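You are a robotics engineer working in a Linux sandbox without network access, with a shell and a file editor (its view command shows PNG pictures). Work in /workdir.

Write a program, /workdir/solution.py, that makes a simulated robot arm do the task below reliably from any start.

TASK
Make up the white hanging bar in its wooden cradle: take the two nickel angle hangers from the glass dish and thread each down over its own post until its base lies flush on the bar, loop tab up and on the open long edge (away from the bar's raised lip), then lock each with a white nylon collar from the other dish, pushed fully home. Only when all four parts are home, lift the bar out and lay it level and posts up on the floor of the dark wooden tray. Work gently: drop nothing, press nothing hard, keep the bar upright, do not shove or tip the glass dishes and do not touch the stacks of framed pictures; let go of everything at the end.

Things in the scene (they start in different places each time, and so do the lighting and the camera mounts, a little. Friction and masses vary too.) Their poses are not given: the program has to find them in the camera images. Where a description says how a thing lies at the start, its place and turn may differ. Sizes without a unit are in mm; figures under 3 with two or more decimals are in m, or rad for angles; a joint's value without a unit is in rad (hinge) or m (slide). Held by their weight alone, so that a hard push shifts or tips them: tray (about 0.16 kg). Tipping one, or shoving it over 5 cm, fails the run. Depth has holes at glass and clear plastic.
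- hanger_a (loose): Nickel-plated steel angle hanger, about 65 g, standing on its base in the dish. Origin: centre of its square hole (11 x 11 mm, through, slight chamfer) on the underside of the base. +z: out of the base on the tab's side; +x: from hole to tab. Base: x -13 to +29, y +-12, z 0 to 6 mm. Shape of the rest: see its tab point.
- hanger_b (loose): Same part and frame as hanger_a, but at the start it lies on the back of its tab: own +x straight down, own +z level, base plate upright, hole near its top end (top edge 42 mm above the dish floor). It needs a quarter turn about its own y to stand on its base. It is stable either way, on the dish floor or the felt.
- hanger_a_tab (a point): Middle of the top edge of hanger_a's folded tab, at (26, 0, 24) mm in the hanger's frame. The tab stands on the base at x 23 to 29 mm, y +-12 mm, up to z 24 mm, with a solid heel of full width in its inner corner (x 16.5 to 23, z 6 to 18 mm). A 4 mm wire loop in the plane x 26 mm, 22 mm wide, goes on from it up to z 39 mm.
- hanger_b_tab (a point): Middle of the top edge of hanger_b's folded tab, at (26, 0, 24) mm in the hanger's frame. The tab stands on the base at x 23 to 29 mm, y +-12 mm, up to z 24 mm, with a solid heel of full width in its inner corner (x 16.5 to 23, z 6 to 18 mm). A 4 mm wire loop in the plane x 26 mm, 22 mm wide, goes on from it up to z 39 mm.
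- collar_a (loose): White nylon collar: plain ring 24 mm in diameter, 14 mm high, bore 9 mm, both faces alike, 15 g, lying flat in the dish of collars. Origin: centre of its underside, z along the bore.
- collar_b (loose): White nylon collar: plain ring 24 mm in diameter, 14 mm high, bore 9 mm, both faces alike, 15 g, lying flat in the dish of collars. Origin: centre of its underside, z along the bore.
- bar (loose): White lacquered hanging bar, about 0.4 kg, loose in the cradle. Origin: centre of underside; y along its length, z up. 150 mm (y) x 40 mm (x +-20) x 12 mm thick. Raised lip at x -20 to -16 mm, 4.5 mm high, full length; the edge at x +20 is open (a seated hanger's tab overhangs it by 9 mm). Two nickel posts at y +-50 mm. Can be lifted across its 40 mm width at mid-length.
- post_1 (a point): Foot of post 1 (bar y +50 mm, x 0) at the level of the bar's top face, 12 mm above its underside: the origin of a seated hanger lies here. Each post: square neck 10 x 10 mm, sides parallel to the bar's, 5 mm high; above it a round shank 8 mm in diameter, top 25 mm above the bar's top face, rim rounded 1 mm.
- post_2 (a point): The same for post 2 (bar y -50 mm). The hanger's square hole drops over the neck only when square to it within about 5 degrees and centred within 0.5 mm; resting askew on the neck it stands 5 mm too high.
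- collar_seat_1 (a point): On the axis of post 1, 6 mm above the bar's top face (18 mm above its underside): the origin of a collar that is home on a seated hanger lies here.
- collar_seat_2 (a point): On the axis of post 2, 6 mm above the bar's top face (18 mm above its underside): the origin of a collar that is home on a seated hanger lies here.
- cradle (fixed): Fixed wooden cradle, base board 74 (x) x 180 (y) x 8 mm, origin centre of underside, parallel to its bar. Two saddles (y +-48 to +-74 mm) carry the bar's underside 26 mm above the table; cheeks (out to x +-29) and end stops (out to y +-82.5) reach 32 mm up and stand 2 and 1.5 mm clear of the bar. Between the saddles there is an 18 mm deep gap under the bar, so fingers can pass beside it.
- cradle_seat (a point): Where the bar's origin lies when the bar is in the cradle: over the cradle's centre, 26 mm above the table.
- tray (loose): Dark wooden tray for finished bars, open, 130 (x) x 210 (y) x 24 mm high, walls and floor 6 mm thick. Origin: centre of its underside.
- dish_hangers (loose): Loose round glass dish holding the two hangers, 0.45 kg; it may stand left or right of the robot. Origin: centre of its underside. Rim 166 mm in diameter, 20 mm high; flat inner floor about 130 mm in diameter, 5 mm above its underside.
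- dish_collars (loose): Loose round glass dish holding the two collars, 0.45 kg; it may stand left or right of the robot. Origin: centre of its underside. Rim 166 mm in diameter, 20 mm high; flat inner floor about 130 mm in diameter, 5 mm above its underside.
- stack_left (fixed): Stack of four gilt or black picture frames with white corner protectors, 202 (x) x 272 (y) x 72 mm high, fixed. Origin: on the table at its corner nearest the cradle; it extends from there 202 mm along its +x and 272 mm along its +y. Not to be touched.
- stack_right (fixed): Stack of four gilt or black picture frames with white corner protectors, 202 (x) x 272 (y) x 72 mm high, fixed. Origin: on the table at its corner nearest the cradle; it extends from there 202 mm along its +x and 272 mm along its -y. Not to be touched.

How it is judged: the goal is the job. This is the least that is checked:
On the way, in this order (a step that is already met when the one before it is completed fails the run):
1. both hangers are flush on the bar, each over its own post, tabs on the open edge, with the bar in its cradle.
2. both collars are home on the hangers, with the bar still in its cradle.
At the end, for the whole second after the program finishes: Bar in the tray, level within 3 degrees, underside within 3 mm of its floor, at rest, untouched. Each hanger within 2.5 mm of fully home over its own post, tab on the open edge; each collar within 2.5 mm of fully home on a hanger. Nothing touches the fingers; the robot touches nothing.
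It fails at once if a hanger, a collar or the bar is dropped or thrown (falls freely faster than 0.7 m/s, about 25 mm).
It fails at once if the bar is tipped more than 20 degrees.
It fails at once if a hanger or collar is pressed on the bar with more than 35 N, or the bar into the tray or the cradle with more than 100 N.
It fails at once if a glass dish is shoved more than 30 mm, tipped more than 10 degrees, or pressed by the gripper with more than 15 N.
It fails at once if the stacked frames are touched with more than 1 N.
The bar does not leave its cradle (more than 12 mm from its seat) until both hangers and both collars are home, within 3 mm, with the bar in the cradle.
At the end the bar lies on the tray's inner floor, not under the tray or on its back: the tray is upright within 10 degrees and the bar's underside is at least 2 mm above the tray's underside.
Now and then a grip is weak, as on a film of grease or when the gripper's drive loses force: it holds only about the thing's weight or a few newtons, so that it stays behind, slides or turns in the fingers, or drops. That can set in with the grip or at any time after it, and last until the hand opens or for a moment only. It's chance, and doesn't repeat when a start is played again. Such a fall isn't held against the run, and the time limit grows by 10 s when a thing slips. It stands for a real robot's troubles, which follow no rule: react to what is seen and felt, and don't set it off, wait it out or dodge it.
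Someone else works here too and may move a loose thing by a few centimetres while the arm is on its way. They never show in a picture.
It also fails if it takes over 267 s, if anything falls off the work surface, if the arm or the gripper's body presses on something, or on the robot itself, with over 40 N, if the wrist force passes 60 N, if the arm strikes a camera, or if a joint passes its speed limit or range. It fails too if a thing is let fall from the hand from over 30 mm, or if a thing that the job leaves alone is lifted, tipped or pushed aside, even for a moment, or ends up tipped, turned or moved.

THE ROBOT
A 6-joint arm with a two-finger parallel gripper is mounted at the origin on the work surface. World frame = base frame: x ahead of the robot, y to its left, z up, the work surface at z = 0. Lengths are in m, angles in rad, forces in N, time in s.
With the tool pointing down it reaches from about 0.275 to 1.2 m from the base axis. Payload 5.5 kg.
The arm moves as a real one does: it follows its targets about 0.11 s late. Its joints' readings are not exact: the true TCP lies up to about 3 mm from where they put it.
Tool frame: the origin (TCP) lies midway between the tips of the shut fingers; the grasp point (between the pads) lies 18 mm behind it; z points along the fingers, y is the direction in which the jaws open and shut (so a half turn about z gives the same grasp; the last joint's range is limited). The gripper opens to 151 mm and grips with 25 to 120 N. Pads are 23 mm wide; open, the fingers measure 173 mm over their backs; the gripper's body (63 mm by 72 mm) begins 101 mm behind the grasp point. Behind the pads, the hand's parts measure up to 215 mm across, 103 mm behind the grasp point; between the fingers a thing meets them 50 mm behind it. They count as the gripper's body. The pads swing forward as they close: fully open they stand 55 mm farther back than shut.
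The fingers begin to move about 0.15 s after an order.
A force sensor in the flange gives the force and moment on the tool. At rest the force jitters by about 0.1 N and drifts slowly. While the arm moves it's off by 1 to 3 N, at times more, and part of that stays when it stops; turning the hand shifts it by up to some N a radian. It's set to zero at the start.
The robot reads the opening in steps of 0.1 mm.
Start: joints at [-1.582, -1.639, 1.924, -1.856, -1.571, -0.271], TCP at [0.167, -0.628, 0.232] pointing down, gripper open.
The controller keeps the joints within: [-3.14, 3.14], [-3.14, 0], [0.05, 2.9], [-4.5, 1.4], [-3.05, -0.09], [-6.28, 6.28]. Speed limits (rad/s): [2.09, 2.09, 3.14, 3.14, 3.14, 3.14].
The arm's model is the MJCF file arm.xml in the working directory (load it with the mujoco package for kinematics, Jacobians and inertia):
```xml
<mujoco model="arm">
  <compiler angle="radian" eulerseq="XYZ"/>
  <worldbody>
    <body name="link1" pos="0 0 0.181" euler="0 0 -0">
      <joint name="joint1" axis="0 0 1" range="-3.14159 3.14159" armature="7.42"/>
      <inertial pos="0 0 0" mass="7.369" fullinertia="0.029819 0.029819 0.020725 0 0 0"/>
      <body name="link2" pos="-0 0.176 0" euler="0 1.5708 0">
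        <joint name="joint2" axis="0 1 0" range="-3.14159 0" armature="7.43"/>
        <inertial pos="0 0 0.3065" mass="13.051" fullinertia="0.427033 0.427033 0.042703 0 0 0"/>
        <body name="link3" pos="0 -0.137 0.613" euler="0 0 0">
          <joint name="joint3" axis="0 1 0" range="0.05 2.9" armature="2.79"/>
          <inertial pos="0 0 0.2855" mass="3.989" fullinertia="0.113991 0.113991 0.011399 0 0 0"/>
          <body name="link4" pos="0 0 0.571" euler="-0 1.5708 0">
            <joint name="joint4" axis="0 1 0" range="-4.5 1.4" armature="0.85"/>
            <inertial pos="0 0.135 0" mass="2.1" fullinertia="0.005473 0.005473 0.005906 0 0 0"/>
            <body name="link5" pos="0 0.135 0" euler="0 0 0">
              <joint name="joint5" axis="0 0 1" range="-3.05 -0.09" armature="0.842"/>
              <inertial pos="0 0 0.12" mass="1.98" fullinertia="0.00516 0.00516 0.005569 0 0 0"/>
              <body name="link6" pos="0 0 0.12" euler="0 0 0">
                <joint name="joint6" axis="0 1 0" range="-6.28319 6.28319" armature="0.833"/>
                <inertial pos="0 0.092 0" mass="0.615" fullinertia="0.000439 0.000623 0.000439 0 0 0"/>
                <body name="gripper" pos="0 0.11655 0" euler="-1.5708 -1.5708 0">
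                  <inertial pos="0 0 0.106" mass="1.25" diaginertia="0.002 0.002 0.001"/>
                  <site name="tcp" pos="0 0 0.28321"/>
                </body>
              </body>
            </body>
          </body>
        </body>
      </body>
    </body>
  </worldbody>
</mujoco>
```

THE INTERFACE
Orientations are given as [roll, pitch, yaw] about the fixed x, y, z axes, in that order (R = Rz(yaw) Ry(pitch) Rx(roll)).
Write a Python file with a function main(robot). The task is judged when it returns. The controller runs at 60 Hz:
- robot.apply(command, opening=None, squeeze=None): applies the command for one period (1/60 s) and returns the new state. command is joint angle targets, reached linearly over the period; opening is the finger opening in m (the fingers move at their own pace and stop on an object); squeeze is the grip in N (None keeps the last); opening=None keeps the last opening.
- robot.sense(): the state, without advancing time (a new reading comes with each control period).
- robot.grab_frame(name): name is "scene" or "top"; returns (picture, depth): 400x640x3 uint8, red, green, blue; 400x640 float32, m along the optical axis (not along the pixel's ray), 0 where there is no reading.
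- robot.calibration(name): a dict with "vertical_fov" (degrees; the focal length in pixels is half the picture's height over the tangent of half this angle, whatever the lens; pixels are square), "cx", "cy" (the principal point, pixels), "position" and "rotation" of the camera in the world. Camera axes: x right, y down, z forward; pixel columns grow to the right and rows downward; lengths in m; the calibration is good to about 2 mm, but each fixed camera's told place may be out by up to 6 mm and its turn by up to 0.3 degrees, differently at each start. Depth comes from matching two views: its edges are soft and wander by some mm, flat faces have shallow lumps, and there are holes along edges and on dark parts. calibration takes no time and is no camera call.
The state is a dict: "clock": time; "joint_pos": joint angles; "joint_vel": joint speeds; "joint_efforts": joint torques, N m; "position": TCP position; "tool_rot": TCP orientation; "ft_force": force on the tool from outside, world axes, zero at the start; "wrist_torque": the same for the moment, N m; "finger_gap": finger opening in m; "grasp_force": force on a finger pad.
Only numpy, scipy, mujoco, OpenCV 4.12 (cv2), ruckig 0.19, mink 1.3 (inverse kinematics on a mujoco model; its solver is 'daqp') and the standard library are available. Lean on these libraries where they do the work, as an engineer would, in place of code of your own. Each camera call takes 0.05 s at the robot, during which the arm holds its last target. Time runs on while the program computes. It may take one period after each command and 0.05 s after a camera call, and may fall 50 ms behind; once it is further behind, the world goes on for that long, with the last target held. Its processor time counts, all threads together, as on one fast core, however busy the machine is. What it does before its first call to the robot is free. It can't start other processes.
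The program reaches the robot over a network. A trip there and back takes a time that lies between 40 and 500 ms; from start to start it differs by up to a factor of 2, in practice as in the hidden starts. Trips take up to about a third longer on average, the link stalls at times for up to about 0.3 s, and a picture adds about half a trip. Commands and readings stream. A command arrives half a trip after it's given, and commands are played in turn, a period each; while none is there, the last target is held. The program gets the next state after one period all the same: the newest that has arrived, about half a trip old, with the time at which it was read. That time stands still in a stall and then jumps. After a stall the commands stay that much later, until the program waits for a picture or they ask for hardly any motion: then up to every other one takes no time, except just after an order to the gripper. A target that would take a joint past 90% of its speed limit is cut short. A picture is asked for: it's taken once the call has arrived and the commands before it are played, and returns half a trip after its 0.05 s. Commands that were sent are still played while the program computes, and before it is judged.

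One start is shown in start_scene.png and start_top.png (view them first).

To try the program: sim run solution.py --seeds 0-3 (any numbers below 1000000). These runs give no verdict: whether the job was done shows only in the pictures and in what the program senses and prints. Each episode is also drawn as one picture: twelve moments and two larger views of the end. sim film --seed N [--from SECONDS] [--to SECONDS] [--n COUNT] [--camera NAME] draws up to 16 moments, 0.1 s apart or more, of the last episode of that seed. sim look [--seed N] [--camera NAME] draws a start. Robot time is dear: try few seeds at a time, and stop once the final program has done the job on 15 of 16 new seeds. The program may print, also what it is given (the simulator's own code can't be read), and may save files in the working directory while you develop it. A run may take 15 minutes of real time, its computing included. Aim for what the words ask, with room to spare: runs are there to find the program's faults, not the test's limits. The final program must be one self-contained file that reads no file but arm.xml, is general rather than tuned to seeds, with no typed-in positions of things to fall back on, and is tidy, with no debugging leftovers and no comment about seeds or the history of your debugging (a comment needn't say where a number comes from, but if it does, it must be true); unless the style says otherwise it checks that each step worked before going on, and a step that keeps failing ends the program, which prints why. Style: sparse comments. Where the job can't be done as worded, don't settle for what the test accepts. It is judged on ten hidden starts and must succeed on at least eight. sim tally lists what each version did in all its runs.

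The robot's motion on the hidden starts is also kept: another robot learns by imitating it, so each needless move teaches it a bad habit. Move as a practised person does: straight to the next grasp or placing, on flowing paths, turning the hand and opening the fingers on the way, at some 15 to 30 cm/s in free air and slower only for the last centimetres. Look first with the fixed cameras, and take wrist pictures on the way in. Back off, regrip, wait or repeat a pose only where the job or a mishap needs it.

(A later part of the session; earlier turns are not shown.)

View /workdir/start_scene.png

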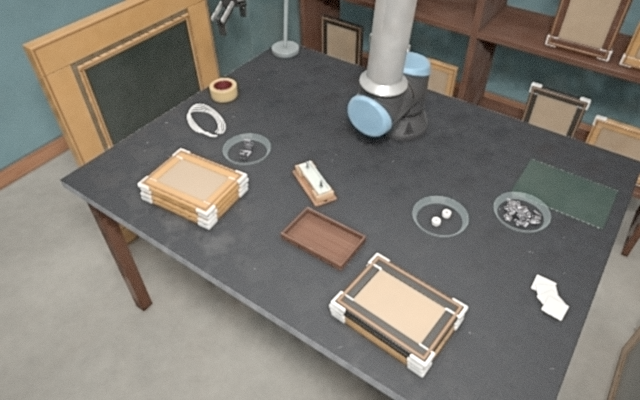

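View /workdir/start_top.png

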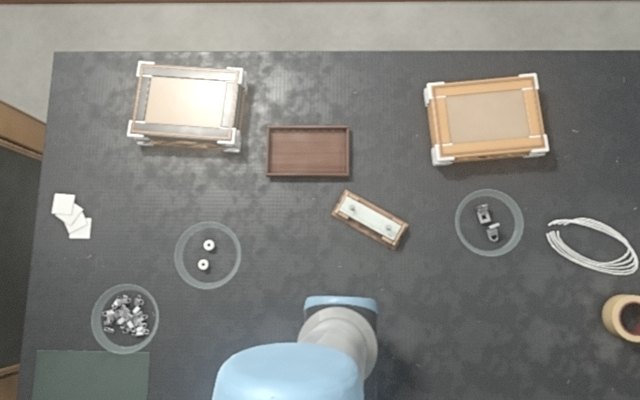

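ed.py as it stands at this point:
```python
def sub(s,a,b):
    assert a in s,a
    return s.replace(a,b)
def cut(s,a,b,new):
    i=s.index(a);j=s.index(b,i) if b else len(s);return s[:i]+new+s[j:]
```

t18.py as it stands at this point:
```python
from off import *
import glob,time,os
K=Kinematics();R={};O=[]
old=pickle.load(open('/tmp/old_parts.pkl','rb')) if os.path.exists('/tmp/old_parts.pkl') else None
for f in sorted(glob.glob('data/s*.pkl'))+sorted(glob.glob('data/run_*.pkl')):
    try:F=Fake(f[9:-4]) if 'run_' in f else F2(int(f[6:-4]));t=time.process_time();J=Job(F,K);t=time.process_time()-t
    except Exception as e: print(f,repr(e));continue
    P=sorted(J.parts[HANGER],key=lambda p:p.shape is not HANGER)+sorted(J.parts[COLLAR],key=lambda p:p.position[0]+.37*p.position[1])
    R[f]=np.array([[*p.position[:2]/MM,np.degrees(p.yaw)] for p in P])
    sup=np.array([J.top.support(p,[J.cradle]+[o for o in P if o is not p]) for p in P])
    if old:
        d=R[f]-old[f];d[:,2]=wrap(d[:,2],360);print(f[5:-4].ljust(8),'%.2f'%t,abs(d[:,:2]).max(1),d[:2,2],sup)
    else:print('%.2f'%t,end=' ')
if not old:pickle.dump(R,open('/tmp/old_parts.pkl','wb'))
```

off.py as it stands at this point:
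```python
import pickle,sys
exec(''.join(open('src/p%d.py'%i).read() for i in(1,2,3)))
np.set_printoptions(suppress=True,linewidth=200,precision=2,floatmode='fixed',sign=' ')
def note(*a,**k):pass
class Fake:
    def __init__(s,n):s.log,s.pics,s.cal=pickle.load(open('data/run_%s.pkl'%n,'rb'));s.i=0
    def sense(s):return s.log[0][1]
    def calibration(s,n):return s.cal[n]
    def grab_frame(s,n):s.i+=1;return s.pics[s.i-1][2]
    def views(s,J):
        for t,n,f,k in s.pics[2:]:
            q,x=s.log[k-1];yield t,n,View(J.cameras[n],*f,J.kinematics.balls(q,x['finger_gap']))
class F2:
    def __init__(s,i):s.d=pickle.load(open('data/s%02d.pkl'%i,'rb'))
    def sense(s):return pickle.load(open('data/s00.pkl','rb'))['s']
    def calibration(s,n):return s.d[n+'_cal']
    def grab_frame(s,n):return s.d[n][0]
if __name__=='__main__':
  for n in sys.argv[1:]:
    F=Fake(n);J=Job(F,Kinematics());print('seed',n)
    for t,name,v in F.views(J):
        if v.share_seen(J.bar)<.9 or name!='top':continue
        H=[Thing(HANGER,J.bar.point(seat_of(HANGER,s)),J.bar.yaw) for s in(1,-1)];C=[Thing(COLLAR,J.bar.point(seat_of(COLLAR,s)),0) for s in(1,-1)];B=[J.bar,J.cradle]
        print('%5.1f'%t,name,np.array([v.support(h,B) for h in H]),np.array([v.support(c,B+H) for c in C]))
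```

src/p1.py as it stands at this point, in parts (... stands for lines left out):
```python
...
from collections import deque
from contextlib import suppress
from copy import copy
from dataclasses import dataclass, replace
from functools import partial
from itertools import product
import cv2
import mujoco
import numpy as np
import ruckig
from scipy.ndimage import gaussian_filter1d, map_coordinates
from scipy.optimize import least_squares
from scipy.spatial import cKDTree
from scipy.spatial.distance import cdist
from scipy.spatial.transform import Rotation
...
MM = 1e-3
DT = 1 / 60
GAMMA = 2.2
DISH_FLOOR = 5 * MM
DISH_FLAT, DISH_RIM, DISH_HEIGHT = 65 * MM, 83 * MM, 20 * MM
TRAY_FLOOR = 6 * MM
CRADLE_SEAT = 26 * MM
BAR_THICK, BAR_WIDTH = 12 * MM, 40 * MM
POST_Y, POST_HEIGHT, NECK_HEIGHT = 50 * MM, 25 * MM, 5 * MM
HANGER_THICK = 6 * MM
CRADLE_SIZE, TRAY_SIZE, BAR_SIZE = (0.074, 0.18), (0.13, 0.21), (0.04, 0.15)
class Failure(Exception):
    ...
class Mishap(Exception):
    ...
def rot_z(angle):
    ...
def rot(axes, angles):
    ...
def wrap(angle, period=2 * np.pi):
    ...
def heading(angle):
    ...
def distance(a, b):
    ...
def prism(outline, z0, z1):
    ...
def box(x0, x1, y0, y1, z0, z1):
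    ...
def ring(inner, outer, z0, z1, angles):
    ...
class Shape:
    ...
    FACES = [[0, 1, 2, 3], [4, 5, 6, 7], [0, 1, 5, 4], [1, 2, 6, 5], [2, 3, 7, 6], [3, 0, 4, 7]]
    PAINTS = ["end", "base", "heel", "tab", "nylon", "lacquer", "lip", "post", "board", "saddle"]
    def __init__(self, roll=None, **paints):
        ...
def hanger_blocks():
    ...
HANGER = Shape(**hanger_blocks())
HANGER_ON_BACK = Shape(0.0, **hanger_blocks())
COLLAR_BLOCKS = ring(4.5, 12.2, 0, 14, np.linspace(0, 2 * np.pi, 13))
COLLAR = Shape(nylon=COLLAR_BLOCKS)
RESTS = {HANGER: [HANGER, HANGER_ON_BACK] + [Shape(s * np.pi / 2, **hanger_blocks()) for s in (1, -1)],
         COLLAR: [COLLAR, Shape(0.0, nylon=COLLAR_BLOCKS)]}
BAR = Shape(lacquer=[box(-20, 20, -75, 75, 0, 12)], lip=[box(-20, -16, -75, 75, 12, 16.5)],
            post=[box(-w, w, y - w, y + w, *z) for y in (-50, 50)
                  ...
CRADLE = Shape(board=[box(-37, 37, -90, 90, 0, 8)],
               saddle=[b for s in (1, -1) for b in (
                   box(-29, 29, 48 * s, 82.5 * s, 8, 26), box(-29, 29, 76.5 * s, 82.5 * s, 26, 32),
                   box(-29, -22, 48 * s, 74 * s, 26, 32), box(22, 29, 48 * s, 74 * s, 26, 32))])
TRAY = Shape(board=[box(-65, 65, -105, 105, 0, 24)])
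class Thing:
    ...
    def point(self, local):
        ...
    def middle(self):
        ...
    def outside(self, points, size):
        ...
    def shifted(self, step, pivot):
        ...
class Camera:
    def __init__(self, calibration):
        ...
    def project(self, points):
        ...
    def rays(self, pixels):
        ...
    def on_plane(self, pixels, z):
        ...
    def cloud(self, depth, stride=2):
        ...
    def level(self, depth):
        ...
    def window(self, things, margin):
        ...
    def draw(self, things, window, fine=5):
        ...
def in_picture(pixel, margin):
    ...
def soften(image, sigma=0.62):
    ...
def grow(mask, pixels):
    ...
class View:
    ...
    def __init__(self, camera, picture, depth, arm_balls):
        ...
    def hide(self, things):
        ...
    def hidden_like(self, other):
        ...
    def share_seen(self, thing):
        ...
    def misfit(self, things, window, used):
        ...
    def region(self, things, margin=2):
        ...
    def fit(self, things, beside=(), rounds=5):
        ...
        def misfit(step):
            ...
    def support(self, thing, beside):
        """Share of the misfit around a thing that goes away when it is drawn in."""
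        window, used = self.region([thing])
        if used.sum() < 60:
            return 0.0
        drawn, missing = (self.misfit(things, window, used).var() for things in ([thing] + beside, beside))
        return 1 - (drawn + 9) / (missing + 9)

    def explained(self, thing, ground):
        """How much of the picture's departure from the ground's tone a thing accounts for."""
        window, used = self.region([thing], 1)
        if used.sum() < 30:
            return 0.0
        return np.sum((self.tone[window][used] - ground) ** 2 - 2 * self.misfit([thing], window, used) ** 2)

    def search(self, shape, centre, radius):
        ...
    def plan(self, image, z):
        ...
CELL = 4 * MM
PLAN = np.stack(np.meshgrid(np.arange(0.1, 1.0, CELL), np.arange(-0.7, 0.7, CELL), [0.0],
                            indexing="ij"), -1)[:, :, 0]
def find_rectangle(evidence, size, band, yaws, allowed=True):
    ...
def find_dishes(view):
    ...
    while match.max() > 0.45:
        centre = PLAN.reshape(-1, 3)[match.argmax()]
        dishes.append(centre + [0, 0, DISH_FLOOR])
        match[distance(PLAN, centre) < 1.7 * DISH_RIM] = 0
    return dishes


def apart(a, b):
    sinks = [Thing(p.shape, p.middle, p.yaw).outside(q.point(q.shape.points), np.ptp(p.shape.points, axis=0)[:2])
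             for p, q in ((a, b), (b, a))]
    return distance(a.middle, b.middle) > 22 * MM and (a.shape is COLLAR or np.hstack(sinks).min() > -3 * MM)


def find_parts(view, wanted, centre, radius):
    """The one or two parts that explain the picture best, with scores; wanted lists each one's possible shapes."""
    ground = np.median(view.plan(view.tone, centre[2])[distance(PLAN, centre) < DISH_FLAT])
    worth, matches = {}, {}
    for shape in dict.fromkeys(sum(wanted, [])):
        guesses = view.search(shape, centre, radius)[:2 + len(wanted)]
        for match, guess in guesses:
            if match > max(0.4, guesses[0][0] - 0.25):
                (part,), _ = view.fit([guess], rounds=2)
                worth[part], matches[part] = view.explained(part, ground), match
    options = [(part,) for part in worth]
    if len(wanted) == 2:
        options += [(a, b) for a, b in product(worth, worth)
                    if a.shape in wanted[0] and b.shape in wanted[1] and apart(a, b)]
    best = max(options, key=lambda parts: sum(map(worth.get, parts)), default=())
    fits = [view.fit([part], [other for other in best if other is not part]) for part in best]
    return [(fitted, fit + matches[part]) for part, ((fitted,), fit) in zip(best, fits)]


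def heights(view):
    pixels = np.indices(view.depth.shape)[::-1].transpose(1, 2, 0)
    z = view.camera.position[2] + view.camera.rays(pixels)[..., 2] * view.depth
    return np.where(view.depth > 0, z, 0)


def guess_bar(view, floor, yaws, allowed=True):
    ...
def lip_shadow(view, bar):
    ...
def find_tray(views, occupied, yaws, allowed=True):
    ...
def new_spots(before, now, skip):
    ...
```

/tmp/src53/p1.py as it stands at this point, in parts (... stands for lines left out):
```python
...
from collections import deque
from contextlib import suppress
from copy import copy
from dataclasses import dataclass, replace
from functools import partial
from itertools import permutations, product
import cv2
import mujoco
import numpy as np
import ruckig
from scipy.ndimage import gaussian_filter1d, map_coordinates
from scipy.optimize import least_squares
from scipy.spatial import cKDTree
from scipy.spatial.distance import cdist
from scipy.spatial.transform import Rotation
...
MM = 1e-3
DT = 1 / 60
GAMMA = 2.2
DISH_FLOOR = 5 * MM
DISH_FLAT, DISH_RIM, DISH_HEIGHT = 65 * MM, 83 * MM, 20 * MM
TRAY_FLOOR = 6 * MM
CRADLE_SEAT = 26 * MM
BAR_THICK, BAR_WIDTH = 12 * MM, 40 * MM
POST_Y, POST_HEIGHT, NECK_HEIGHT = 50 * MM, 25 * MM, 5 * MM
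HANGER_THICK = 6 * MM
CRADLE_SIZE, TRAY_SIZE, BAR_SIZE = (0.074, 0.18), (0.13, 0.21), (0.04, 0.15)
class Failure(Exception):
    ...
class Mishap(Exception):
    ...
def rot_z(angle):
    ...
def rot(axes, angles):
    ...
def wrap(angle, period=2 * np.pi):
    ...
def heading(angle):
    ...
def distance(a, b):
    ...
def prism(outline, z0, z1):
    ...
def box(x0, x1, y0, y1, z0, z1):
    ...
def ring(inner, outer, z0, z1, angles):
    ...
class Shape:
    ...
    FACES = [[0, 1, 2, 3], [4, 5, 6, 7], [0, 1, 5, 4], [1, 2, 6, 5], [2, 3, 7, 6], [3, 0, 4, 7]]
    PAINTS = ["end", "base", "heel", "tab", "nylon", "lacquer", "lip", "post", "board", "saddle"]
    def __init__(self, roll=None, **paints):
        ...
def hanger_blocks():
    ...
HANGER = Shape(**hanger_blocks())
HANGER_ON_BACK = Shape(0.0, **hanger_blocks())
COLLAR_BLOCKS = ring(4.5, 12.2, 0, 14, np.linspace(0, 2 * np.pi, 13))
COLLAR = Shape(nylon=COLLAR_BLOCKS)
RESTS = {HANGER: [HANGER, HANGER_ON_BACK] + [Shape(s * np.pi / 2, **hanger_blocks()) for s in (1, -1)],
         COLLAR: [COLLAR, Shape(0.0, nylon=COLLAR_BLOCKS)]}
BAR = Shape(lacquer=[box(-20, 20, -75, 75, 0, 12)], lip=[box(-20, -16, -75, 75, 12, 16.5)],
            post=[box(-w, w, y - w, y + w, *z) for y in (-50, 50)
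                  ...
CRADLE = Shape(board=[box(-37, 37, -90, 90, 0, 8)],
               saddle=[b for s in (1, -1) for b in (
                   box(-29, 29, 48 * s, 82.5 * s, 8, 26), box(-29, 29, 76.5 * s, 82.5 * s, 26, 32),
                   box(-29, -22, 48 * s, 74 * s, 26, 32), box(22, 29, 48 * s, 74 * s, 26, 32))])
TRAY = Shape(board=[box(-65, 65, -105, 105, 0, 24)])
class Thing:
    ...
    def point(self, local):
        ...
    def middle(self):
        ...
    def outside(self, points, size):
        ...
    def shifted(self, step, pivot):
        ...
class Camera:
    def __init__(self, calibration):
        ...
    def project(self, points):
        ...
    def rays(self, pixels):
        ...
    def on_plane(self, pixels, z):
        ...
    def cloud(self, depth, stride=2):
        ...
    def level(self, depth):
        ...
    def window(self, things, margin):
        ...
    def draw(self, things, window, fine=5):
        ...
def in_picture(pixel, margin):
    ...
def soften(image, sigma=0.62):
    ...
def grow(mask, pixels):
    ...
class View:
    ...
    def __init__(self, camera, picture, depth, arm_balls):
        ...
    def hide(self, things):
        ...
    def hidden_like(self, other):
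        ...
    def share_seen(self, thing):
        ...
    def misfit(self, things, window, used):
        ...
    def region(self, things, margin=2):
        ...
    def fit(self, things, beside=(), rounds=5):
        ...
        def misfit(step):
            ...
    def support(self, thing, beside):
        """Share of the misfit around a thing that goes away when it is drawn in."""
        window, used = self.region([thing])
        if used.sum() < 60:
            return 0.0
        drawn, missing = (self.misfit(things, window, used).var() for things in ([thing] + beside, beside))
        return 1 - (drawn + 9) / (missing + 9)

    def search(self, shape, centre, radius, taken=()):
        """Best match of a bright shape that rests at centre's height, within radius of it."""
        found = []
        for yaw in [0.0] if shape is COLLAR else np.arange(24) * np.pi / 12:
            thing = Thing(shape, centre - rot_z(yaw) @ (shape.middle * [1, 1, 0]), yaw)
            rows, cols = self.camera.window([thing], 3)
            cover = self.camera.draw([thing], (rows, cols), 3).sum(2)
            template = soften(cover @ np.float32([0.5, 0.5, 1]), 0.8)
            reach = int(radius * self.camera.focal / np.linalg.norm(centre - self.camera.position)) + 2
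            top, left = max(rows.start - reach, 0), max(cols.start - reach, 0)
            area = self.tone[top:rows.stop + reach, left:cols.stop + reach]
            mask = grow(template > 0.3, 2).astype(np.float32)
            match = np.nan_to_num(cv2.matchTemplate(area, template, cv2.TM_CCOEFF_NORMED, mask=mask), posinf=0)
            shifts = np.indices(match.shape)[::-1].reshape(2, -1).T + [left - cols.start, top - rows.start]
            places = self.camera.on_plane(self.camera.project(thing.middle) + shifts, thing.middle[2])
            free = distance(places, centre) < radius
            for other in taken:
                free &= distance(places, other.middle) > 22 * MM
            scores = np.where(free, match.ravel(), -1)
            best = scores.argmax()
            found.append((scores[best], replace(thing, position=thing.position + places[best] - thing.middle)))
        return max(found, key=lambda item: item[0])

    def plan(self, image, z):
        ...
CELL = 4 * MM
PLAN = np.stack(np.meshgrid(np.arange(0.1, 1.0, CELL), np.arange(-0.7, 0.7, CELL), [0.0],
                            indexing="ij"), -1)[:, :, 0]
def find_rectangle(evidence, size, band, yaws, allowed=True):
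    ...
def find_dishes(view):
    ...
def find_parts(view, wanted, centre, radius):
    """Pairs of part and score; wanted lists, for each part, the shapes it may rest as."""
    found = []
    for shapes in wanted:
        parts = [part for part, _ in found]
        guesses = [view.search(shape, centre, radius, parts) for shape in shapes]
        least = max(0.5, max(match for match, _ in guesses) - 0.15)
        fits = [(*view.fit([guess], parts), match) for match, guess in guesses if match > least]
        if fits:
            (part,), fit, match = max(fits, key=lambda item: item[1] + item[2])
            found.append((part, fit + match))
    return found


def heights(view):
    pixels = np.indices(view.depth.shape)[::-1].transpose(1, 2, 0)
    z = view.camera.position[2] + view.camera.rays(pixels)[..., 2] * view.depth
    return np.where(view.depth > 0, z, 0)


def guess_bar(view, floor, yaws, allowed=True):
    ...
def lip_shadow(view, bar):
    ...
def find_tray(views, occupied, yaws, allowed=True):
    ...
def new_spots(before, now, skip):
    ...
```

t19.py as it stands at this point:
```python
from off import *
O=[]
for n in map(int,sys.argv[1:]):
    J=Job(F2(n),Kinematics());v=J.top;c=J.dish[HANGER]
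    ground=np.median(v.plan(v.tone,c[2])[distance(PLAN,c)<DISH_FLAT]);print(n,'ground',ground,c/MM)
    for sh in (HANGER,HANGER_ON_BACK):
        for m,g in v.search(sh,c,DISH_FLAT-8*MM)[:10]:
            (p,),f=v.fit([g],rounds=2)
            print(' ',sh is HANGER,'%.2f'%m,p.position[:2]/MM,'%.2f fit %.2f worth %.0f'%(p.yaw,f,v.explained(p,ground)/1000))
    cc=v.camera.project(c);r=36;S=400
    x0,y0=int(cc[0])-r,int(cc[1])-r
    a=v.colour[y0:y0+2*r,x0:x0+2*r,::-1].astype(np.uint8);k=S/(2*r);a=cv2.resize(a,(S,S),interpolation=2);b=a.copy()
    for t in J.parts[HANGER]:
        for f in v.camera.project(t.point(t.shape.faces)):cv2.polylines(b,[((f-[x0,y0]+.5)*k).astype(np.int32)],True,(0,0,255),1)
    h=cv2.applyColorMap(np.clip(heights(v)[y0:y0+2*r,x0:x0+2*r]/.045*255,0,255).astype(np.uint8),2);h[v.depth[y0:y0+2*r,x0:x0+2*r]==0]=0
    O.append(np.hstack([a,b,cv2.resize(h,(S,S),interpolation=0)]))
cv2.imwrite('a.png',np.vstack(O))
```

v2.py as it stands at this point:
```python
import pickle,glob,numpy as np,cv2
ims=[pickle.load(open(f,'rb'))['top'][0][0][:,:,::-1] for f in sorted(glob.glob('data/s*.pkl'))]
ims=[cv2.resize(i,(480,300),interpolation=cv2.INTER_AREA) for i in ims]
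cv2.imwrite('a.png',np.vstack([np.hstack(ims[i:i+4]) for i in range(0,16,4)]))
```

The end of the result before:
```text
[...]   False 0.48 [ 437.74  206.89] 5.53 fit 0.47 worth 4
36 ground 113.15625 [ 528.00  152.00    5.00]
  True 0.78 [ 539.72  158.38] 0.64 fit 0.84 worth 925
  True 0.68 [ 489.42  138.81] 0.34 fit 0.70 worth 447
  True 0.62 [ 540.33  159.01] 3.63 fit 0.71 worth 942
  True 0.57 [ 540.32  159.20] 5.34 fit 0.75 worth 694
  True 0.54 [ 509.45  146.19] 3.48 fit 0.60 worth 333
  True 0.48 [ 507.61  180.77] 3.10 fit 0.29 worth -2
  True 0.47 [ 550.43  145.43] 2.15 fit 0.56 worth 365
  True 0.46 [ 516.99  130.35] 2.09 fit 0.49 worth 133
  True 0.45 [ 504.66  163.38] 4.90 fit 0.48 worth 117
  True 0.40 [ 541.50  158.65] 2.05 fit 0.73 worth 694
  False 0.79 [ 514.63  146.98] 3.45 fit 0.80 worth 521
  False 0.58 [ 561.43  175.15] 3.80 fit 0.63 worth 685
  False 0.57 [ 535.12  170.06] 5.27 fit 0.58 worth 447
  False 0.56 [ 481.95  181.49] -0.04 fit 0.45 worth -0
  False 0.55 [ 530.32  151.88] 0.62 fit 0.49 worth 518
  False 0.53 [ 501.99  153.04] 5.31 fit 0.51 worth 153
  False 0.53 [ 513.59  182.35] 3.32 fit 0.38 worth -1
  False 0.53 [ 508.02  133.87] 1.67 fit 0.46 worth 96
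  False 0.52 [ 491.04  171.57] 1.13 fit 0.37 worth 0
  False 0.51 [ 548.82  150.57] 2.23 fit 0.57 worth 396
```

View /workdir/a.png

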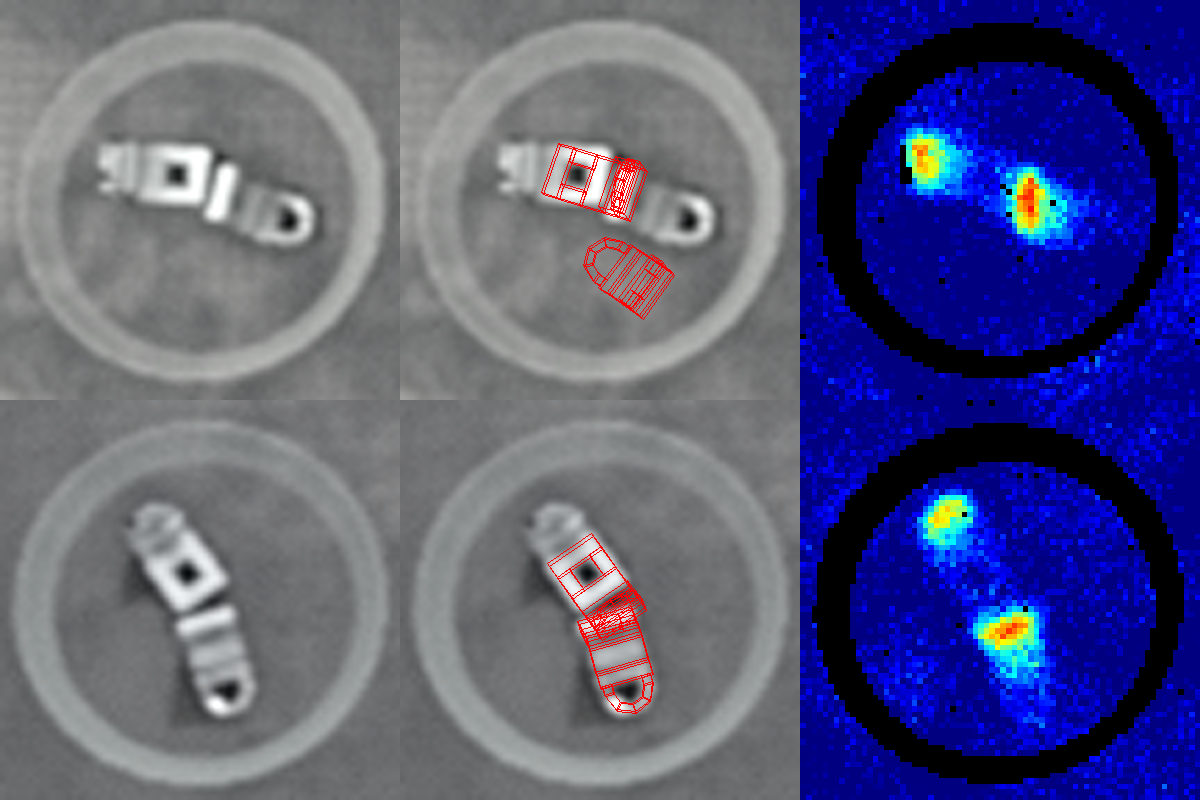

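```bash
cd /workdir && python - <<'E'
from ed import *
s=open('src/p1.py').read()
a=s.index("    def explained(");b=s.index("    def search(")
s=s[:a]+'''    def explained(self, thing, ground, relief):
        """Per pixel, how much of the departure from the ground's tone and level a thing accounts for."""
        gain = np.zeros_like(self.tone)
        window, used = self.region([thing], 1)
        if used.sum() > 30:
            faces = thing.shape.faces
            corners = self.camera.project(thing.point(faces)) - [window[1].start, window[0].start]
            drawn = np.zeros(used.shape, np.float32)
            for index in faces[..., 2].mean(1).argsort():
                cv2.fillConvexPoly(drawn, corners[index].round().astype(np.int32), faces[index, :, 2].mean())
            level = (relief[window] ** 2 - (relief[window] - soften(drawn, 1.8)) ** 2) * (self.depth[window] > 0)
            tone = (self.tone[window][used] - ground) ** 2 - 2 * self.misfit([thing], window, used) ** 2
            gain[window][used] = tone + 10 * level[used] / MM ** 2
        return gain

'''+s[b:]
s=sub(s,"""        found = []
        for yaw in [0.0] if shape is COLLAR""","""        found = []
        for yaw in [0.0] if shape is COLLAR""")
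s=sub(s,"""            shifts = np.indices(match.shape)""","""            mean, square = (cv2.matchTemplate(area ** n, mask / mask.sum(), cv2.TM_CCORR) for n in (1, 2))
            match *= np.sqrt(np.clip((square - mean ** 2) / 15 ** 2, 0, 1))  # faint texture is no part
            shifts = np.indices(match.shape)""")
a=s.index("def apart(");b=s.index("def heights(")
s=s[:a]+'''def apart(a, b):
    outlines = [cv2.convexHull(np.float32(p.point(p.shape.points)[:, :2] / MM)) for p in (a, b)]
    return distance(a.middle, b.middle) > 12 * MM and cv2.intersectConvexConvex(*outlines)[0] < 50


def find_parts(view, wanted, centre, radius):
    """The one or two parts that explain the picture best, with scores; wanted lists each one's shapes."""
    ground = np.median(view.plan(view.tone, centre[2])[distance(PLAN, centre) < DISH_FLAT])
    relief = heights(view) - centre[2]
    gains, matches = {}, {}
    for shape in dict.fromkeys(sum(wanted, [])):
        for match, guess in view.search(shape, centre, radius)[:3 * len(wanted)]:
            if match > (0.5 if shape is COLLAR else 0.4):
                (part,), _ = view.fit([guess], rounds=1)
                gains[part], matches[part] = view.explained(part, ground, relief), match
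    worth = {(part,): gain.sum() for part, gain in gains.items()}
    for a, b in product(gains, gains) if len(wanted) == 2 else ():
        if a.shape in wanted[0] and b.shape in wanted[1] and apart(a, b):
            shared = (gains[a] != 0) & (gains[b] != 0)
            worth[a, b] = worth[a, ] + worth[b, ] - np.minimum(gains[a][shared], gains[b][shared]).sum()
    best = max(worth, key=worth.get, default=())
    fits = [view.fit([part], [other for other in best if other is not part]) for part in best]
    return [(fitted, fit + matches[part]) for part, ((fitted,), fit) in zip(best, fits)]


'''+s[b:]
s=s.replace("worth[a, ] + worth[b, ]","worth[(a,)] + worth[(b,)]")
open('src/p1.py','w').write(s)
s=open('t19.py').read().replace("v.explained(p,ground)","v.explained(p,ground,heights(v)-c[2]).sum()").replace("[:10]","[:8]");open('t19.py','w').write(s)
E
python t19.py 410 36 107; python t18.py
```

View /workdir/a.png

```text
410 ground 123.052734 [ 488.00  212.00    5.00]
  True 0.69 [ 500.67  224.88] 4.43 fit 0.74 worth 1151
  True 0.67 [ 501.62  224.89] 1.55 fit 0.65 worth 1124
  True 0.49 [ 499.93  224.55] 6.09 fit 0.69 worth 191
  True 0.48 [ 506.91  206.76] 2.91 fit 0.59 worth 421
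  True 0.48 [ 496.50  210.53] 1.26 fit 0.43 worth 470
  True 0.48 [ 501.39  225.30] 3.01 fit 0.73 worth 200
  True 0.47 [ 484.63  215.08] 5.87 fit 0.50 worth 153
  True 0.45 [ 482.27  175.69] 1.27 fit 0.72 worth 719
  False 0.59 [ 490.85  200.73] 1.16 fit 0.57 worth 575
  False 0.57 [ 481.69  213.55] 5.99 fit 0.47 worth 190
  False 0.56 [ 502.46  204.85] 2.71 fit 0.58 worth 391
  False 0.53 [ 487.73  201.43] 4.48 fit 0.76 worth 812
  False 0.51 [ 454.44  209.88] 4.44 fit 0.62 worth -954
  False 0.49 [ 499.07  226.08] 4.44 fit 0.56 worth 337
  False 0.48 [ 499.45  250.98] 4.80 fit 0.57 worth 693
  False 0.46 [ 444.59  185.10] 0.94 fit 0.55 worth -861
36 ground 113.15625 [ 528.00  152.00    5.00]
  True 0.78 [ 539.72  158.38] 0.64 fit 0.84 worth 980
  True 0.68 [ 489.42  138.81] 0.34 fit 0.70 worth 741
  True 0.62 [ 540.33  159.01] 3.63 fit 0.71 worth 954
  True 0.57 [ 540.32  159.20] 5.34 fit 0.75 worth 237
  True 0.54 [ 509.45  146.19] 3.48 fit 0.60 worth 205
  True 0.47 [ 550.43  145.43] 2.15 fit 0.56 worth -18
  True 0.46 [ 516.99  130.35] 2.09 fit 0.49 worth 325
  True 0.45 [ 504.66  163.38] 4.90 fit 0.48 worth 307
  False 0.79 [ 514.63  146.98] 3.45 fit 0.80 worth 810
  False 0.58 [ 561.43  175.15] 3.80 fit 0.63 worth 646
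  False 0.57 [ 535.12  170.06] 5.27 fit 0.58 worth -21
  False 0.55 [ 530.32  151.88] 0.62 fit 0.49 worth -88
  False 0.53 [ 501.99  153.04] 5.31 fit 0.51 worth 356
  False 0.53 [ 508.02  133.87] 1.67 fit 0.46 worth 228
  False 0.51 [ 548.82  150.57] 2.23 fit 0.57 worth -119
  False 0.48 [ 485.46  137.30] 0.33 fit 0.41 worth -178
107 ground 113.640625 [ 424.00  240.00    5.00]
  True 0.79 [ 408.05  250.91] 3.09 fit 0.87 worth 1201
  True 0.78 [ 459.05  228.24] 2.56 fit 0.74 worth 832
  True 0.70 [ 393.43  253.61] 6.08 fit 0.64 worth 410
  True 0.62 [ 446.76  240.13] 5.51 fit 0.47 worth -50
  True 0.61 [ 408.84  250.32] 4.57 fit 0.81 worth 225
  True 0.56 [ 451.05  248.39] 4.41 fit 0.55 worth 139
  True 0.55 [ 408.50  248.91] 1.40 fit 0.77 worth 336
  True 0.53 [ 444.23  234.55] 1.52 fit 0.40 worth -46
  False 0.85 [ 434.17  242.49] 5.79 fit 0.87 worth 1025
  False 0.69 [ 439.61  227.28] 1.07 fit 0.58 worth 225
  False 0.60 [ 443.01  251.44] 4.77 fit 0.49 worth 238
  False 0.58 [ 418.63  248.70] 2.95 fit 0.54 worth 189
  False 0.55 [ 407.67  255.00] 4.69 fit 0.67 worth 92
  False 0.52 [ 405.90  238.06] 1.38 fit 0.65 worth -41
  False 0.50 [ 467.66  223.57] 2.55 fit 0.48 worth -279
  False 0.50 [ 384.91  238.79] 1.15 fit 0.43 worth -103
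s00      1.51 [ 0.04  0.26  0.02  0.01] [-0.08  0.50] [ 0.88  0.87  0.97  0.98]
s01      1.52 [ 0.01  0.09  0.05  0.18] [-0.17  0.01] [ 0.93  0.89  0.96  0.95]
s02      1.53 [ 0.13  0.09  0.04  0.02] [ 0.44  0.20] [ 0.90  0.89  0.98  0.98]
s03      1.73 [ 0.18  0.05  0.09  0.17] [ 0.37  0.14] [ 0.91  0.87  0.96  0.96]
s04      1.58 [ 0.09  0.20  0.00  0.00] [ 0.05 -0.30] [ 0.91  0.89  0.97  0.97]
s05      1.50 [ 0.02  0.06  0.02  0.09] [-0.01  0.20] [ 0.90  0.91  0.94  0.96]
s06      1.54 [ 0.06  0.32  0.02  0.01] [ 0.10  0.35] [ 0.90  0.91  0.98  0.97]
s07      1.72 [ 0.09  0.16  0.08  0.08] [ 0.19 -0.32] [ 0.86  0.85  0.97  0.97]
s08      1.46 [ 0.01  0.01  0.01  0.17] [ 0.02 -0.01] [ 0.93  0.92  0.94  0.93]
s09      1.58 [ 0.05  0.09  0.01  0.11] [ 0.06 -0.11] [ 0.94  0.89  0.95  0.95]
s10      1.48 [ 0.04  0.02  0.06  0.06] [-0.11  0.00] [ 0.85  0.90  0.97  0.98]
s100     1.53 [ 0.17  0.21  0.01  0.02] [-0.03  0.65] [ 0.91  0.82  0.98  0.98]
s101     1.60 [ 0.12  0.11  0.03  0.01] [-0.19 -0.08] [ 0.93  0.93  0.98  0.97]
s105     1.53 [ 0.04  0.08  0.01  0.05] [-0.20  0.02] [ 0.91  0.91  0.96  0.97]
s106     1.47 [ 0.06  0.05  0.01  0.27] [ 0.20 -0.14] [ 0.88  0.85  0.97  0.72]
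s107     1.39 [ 0.05  0.00  0.05  0.07] [-0.10  0.00] [ 0.87  0.87  0.97  0.97]
s11      1.48 [ 0.02  0.04  0.03  0.03] [ 0.18  0.15] [ 0.93  0.88  0.97  0.96]
s12      1.54 [ 0.08  0.12  0.01  0.01] [-0.14  0.01] [ 0.85  0.86  0.98  0.97]
s13      1.61 [ 0.03  0.01  0.06  0.06] [-0.09 -0.01] [ 0.91  0.88  0.95  0.95]
s14      1.93 [ 0.05  0.01  0.01  0.01] [ 0.22  0.08] [ 0.92  0.92  0.98  0.98]
s15      1.89 [ 0.10  0.07  0.05  0.06] [-0.14 -0.13] [ 0.90  0.92  0.96  0.96]
s202     1.53 [ 0.02  0.05  0.01  0.01] [-0.27  0.24] [ 0.78  0.77  0.98  0.96]
s207     1.81 [ 0.01  0.28  0.01  0.06] [-0.21 -0.12] [ 0.92  0.89  0.96  0.96]
s30      1.57 [ 0.03  0.11  0.08  0.01] [ 0.21  0.06] [ 0.91  0.90  0.91  0.96]
s31      1.55 [ 0.00  0.13  0.01  0.03] [-0.05 -0.32] [ 0.92  0.85  0.98  0.97]
s32      1.31 [ 0.07  0.05  0.02  0.06] [ 0.14  0.14] [ 0.85  0.87  0.89  0.90]
s33      1.75 [ 0.14  0.09  0.04  0.06] [-0.10  0.03] [ 0.87  0.88  0.97  0.97]
s34      1.63 [ 0.14  0.08  0.03  0.09] [-0.01  0.34] [ 0.88  0.89  0.95  0.93]
s35      1.60 [ 0.12  0.18  0.06  0.01] [ 0.14  0.18] [ 0.88  0.80  0.97  0.97]
s36      1.48 [ 0.04  0.17  0.04  0.02] [ 0.15 -0.04] [ 0.85  0.81  0.97  0.96]
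s37      1.58 [ 0.09  0.03  0.07  0.03] [ 0.25  0.05] [ 0.91  0.90  0.93  0.94]
s410     1.42 [  0.92  33.14   0.01   0.01] [-165.54    2.41] [ 0.83  0.84  0.98  0.97]
run_0    1.48 [ 0.02  0.03  0.02  0.00] [ 0.00  0.33] [ 0.88  0.87  0.97  0.98]
run_1    1.49 [ 0.05  0.05  0.03  0.04] [-0.13 -0.12] [ 0.93  0.89  0.96  0.95]
run_10   1.47 [ 0.00  0.03  0.01  0.02] [-0.03 -0.01] [ 0.85  0.90  0.97  0.98]
run_11   1.50 [ 0.01  0.00  0.02  0.02] [-0.09  0.09] [ 0.92  0.88  0.97  0.97]
run_13   1.57 [ 0.04  0.01  0.05  0.01] [-0.32 -0.04] [ 0.92  0.88  0.95  0.95]
run_14   2.06 [ 0.06  0.03  0.02  0.03] [ 0.01 -0.09] [ 0.92  0.92  0.97  0.98]
run_15   1.74 [ 0.00  0.04  0.07  0.02] [ 0.08  0.10] [ 0.90  0.91  0.96  0.96]
run_16   1.52 [ 0.10  0.11  0.00  0.03] [ 0.12 -0.15] [ 0.89  0.89  0.98  0.98]
run_17   1.70 [ 0.02  0.09  0.01  0.01] [ 0.31  0.15] [ 0.81  0.77  0.97  0.98]
run_18   2.18 [ 0.02  0.09  0.04  0.02] [-0.16  0.21] [ 0.90  0.92  0.97  0.97]
run_19   1.82 [ 0.13  0.12  0.04  0.00] [-0.16  0.05] [ 0.85  0.84  0.98  0.98]
run_2    1.48 [ 0.02  0.23  0.03  0.01] [ 0.02  0.21] [ 0.90  0.89  0.97  0.98]
run_20   1.62 [ 0.02  0.21  0.09  0.04] [ 0.00  0.36] [ 0.91  0.91  0.96  0.98]
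run_202  1.51 [ 0.10  0.16  0.01  0.03] [ 0.49 -0.16] [ 0.78  0.78  0.98  0.97]
run_207  1.70 [ 0.06  0.22  0.04  0.06] [ 0.12 -0.01] [ 0.92  0.90  0.96  0.96]
run_21   1.74 [ 0.02  0.05  0.02  0.01] [ 0.00  0.17] [ 0.88  0.89  0.96  0.97]
run_3    1.78 [ 0.17  0.11  0.11  0.24] [-0.30 -0.30] [ 0.91  0.87  0.96  0.95]
run_301  1.61 [ 0.08  0.06  0.07  0.06] [-0.25  0.09] [ 0.89  0.82  0.97  0.98]
run_306  1.50 [ 0.01  0.14  0.11  0.16] [-0.03 -0.52] [ 0.92  0.92  0.95  0.94]
run_308  1.42 [ 0.02  0.17  0.16  0.11] [-0.05  0.59] [ 0.84  0.89  0.75  0.86]
run_35   1.50 [ 0.03  0.25  0.09  0.03] [ 0.24  0.18] [ 0.88  0.80  0.97  0.97]
run_4    1.52 [ 0.10  0.02  0.01  0.01] [ 0.31 -0.15] [ 0.91  0.89  0.97  0.97]
run_410  1.23 [  0.92  32.38   0.01   0.01] [-165.74    3.90] [ 0.83  0.84  0.98  0.97]
run_5    1.48 [ 0.04  0.07  0.06  0.20] [-0.15  0.39] [ 0.91  0.91  0.94  0.97]
run_6    1.64 [ 0.02  0.30  0.02  0.01] [-0.26  0.31] [ 0.90  0.91  0.98  0.98]
run_7    1.83 [ 0.05  0.02  0.02  0.06] [-0.21  0.26] [ 0.85  0.85  0.97  0.97]
run_8    1.46 [ 0.02  0.01  0.02  0.18] [ 0.01  0.01] [ 0.93  0.92  0.94  0.93]
run_9    1.55 [ 0.04  0.06  0.00  0.01] [-0.02 -0.36] [ 0.93  0.89  0.95  0.94]
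```

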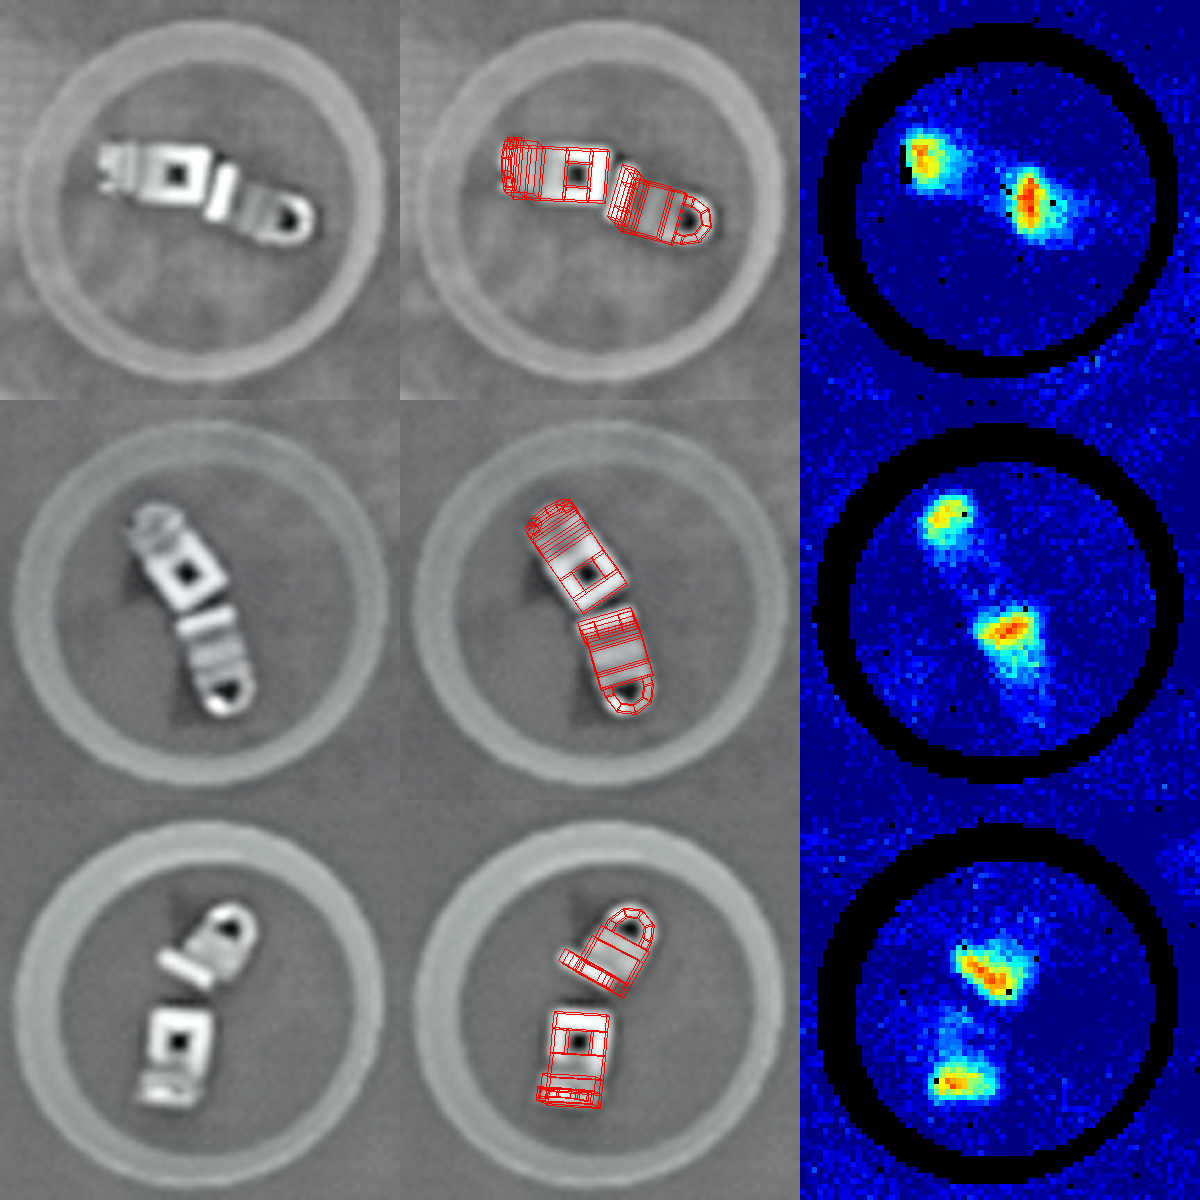

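```bash
cd /workdir && cat > t20.py <<'E'
from off import *
import glob,time
K=Kinematics()
for f in sorted(glob.glob('data/s*.pkl')):
    J=Job(F2(int(f[6:-4])),K);o=[]
    for kind in (HANGER,COLLAR):
        t=time.process_time();P=J.find_loose(kind,2,.72);t=time.process_time()-t
        o.append((len(P),sum(any(p.shape is q.shape and distance(p.position,q.position)<1*MM and abs(wrap(p.yaw-q.yaw))<.05 for q in J.parts[kind]) for p in P),round(t,1)))
    sc=[sorted(round(float(sum(s for _,s in find_parts(J.top,w,d,DISH_FLAT-8*MM))),1) for d in find_dishes(J.top) if k is COLLAR or distance(d,J.dish[COLLAR])>.01) for k,w in((HANGER,[[HANGER],[HANGER_ON_BACK]]),(COLLAR,[[COLLAR]]*2))]
    print(f[5:-4],o,sc)
OLD={};exec(''.join(open('/tmp/src53/p%d.py'%i).read() for i in(1,2,3)),OLD);OLD['note']=note
for n in (18,19,20,21,5,7):
    F=Fake(n);J=Job(F,K);G=OLD['Job'](Fake(n),K)
    for t,name,f,k in F.pics[2:]:
        q,x=F.log[k-1]
        if name!='top' or x['position'][2]<.1:continue
        b=K.balls(q,x['finger_gap']);J.top=View(J.cameras[name],*f,b);G.top=OLD['View'](G.cameras[name],*f,b)
        for nm in('HANGER','COLLAR'):
            r=[]
            for j,E in((J,globals()),(G,OLD)):
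                j.let_go_at=[j.bar.position]
                r.append(sorted((E['RESTS'][E[nm]].index(p.shape),*(p.position[:2]/MM).round().tolist(),round(float(wrap(p.yaw)),1)) for p in j.find_loose(E[nm],2,.72)))
            print(n,round(t),nm,r[0],'same' if r[0]==r[1] else ('OLD',r[1]))
E
python t20.py
```

```text
s00 [(2, 2, 0.7), (2, 2, 0.2)] [[2.1, 3.5], [2.3, 2.4, 3.9]]
s01 [(2, 2, 0.6), (2, 2, 0.2)] [[1.0, 3.6], [2.0, 2.5, 3.8]]
s02 [(2, 2, 0.7), (2, 2, 0.2)] [[2.0, 3.5], [1.1, 2.5, 3.9]]
s03 [(2, 2, 0.7), (2, 2, 0.2)] [[2.3, 3.5], [2.3, 2.5, 3.8]]
s04 [(2, 2, 0.7), (2, 2, 0.2)] [[2.2, 3.5], [2.1, 2.3, 3.9]]
s05 [(2, 2, 0.7), (2, 2, 0.2)] [[0.9, 3.6], [1.1, 2.3, 3.8]]
s06 [(2, 2, 0.6), (2, 2, 0.2)] [[2.1, 3.6], [2.3, 2.5, 3.9]]
s07 [(2, 1, 0.7), (2, 2, 0.2)] [[2.1, 3.2], [2.2, 2.5, 3.9]]
s08 [(2, 2, 0.6), (2, 2, 0.2)] [[1.9, 3.6], [2.4, 2.5, 3.7]]
s09 [(2, 2, 0.6), (2, 2, 0.2)] [[1.0, 3.7], [1.1, 2.4, 3.8]]
s10 [(2, 2, 0.6), (2, 2, 0.2)] [[1.9, 3.5], [2.3, 2.7, 3.8]]
s100 [(2, 2, 0.7), (2, 2, 0.2)] [[1.0, 3.5], [2.2, 2.3, 3.9]]
s101 [(2, 2, 0.7), (2, 2, 0.2)] [[1.9, 3.6], [2.3, 2.4, 3.9]]
s105 [(2, 2, 0.7), (2, 2, 0.2)] [[2.1, 3.5], [2.1, 2.3, 3.9]]
s106 [(2, 2, 0.7), (1, 1, 0.2)] [[0.9, 3.4], [2.3, 2.3, 3.5]]
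s107 [(2, 2, 0.6), (2, 2, 0.2)] [[2.2, 3.4], [2.3, 2.6, 3.8]]
s11 [(2, 2, 0.6), (2, 2, 0.2)] [[2.0, 3.6], [2.4, 2.4, 3.8]]
s12 [(2, 2, 0.7), (2, 2, 0.2)] [[1.9, 3.4], [2.1, 2.1, 3.9]]
s13 [(2, 2, 0.6), (2, 2, 0.2)] [[2.1, 3.6], [2.2, 2.2, 3.8]]
s14 [(2, 2, 0.7), (2, 2, 0.2)] [[2.0, 3.6], [2.3, 2.5, 3.9]]
s15 [(2, 2, 0.7), (2, 2, 0.2)] [[2.0, 3.5], [2.1, 2.5, 3.8]]
s202 [(1, 1, 0.7), (2, 2, 0.2)] [[2.1, 3.0], [1.9, 2.5, 3.9]]
s207 [(2, 2, 0.6), (2, 2, 0.2)] [[2.1, 3.6], [2.0, 2.3, 3.9]]
s30 [(2, 2, 0.7), (2, 2, 0.2)] [[2.1, 3.6], [2.3, 2.3, 3.7]]
s31 [(2, 1, 0.7), (2, 2, 0.2)] [[1.9, 3.4], [2.1, 2.4, 3.9]]
s32 [(2, 2, 0.7), (2, 2, 0.2)] [[1.1, 3.4], [1.1, 1.2, 3.5]]
s33 [(2, 2, 0.7), (2, 2, 0.2)] [[1.0, 3.5], [2.2, 2.5, 3.8]]
s34 [(2, 2, 0.7), (2, 2, 0.2)] [[2.0, 3.6], [2.0, 2.4, 3.7]]
s35 [(2, 2, 0.6), (2, 2, 0.2)] [[2.2, 3.2], [2.1, 2.6, 3.8]]
s36 [(2, 2, 0.6), (2, 2, 0.2)] [[2.1, 3.2], [1.9, 2.1, 3.8]]
s37 [(2, 2, 0.7), (2, 2, 0.2)] [[2.1, 3.6], [1.3, 2.2, 3.8]]
s410 [(2, 2, 0.7), (2, 2, 0.2)] [[1.0, 2.9], [0.9, 2.3, 3.9]]
18 13 HANGER [(0, 480.0, -167.0, -0.3), (1, 410.0, -293.0, 2.1)] ('OLD', [(0, 480.0, -167.0, -0.2), (1, 410.0, -293.0, 2.1)])
18 13 COLLAR [(0, 513.0, 406.0, 0.0), (0, 537.0, 369.0, 0.0)] ('OLD', [(0, 514.0, 406.0, 0.0), (0, 537.0, 369.0, 0.0)])
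18 50 HANGER [(0, 495.0, -142.0, 0.8)] same
18 50 COLLAR [(0, 514.0, 406.0, 0.0), (0, 537.0, 369.0, 0.0)] same
18 74 HANGER [] same
18 74 COLLAR [(0, 514.0, 406.0, 0.0), (0, 537.0, 369.0, 0.0)] same
19 10 HANGER [(1, 464.0, -319.0, 2.0)] same
19 10 COLLAR [(0, 520.0, 363.0, 0.0), (0, 521.0, 410.0, 0.0)] same
19 41 HANGER [(0, 475.0, -339.0, 1.7)] same
19 41 COLLAR [(0, 520.0, 364.0, 0.0), (0, 521.0, 410.0, 0.0)] ('OLD', [(0, 520.0, 363.0, 0.0), (0, 521.0, 410.0, 0.0)])
19 60 HANGER [] same
19 60 COLLAR [(0, 521.0, 410.0, 0.0)] same
19 79 HANGER [(1, 449.0, 216.0, 0.4)] same
19 79 COLLAR [(0, 418.0, 85.0, 0.0), (0, 456.0, 220.0, 0.0)] same
19 94 HANGER [] ('OLD', [(1, 451.0, 134.0, 0.9)])
19 94 COLLAR [(1, 454.0, 140.0, 0.7)] ('OLD', [(1, 465.0, 149.0, -2.4)])
19 108 HANGER [] ('OLD', [(1, 450.0, 133.0, 0.9)])
19 108 COLLAR [(1, 454.0, 139.0, 0.7)] ('OLD', [(1, 465.0, 148.0, -2.5)])
20 54 HANGER [] same
20 54 COLLAR [(1, 549.0, 45.0, -0.1)] ('OLD', [(1, 563.0, 44.0, 3.1)])
20 65 HANGER [(2, 560.0, -240.0, -2.0)] ('OLD', [])
20 65 COLLAR [] same
21 29 HANGER [(1, 422.0, 371.0, 2.5)] same
21 29 COLLAR [(0, 402.0, -274.0, 0.0), (0, 446.0, -300.0, 0.0)] same
21 38 HANGER [(1, 421.0, 370.0, 2.5)] ('OLD', [(1, 421.0, 369.0, 2.5)])
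21 38 COLLAR [(0, 402.0, -274.0, 0.0), (0, 446.0, -300.0, 0.0)] same
21 83 HANGER [] same
21 83 COLLAR [] same
5 32 HANGER [(0, 399.0, -164.0, -1.4)] same
5 32 COLLAR [(0, 478.0, 254.0, 0.0), (0, 501.0, 208.0, 0.0)] same
5 59 HANGER [(3, 486.0, -76.0, 0.5)] ('OLD', [(1, 492.0, -80.0, -0.5)])
5 59 COLLAR [(0, 478.0, 254.0, 0.0), (0, 500.0, -84.0, 0.0)] same
7 24 HANGER [(0, 443.0, -165.0, 0.0)] ('OLD', [(1, 469.0, -161.0, -3.0)])
7 24 COLLAR [(0, 325.0, 378.0, 0.0), (0, 372.0, 399.0, 0.0)] same
7 44 HANGER [(0, 380.0, -74.0, -2.4)] same
7 44 COLLAR [(0, 325.0, 378.0, 0.0), (0, 372.0, 399.0, 0.0)] ('OLD', [(0, 325.0, 377.0, 0.0), (0, 372.0, 399.0, 0.0)])
7 55 HANGER [(0, 380.0, -73.0, -2.4)] same
7 55 COLLAR [(0, 325.0, 378.0, 0.0), (0, 372.0, 399.0, 0.0)] ('OLD', [(0, 325.0, 377.0, 0.0), (0, 372.0, 399.0, 0.0)])
7 68 HANGER [(0, 366.0, -46.0, -1.5)] same
7 68 COLLAR [(0, 325.0, 378.0, 0.0), (0, 372.0, 399.0, 0.0)] same
```

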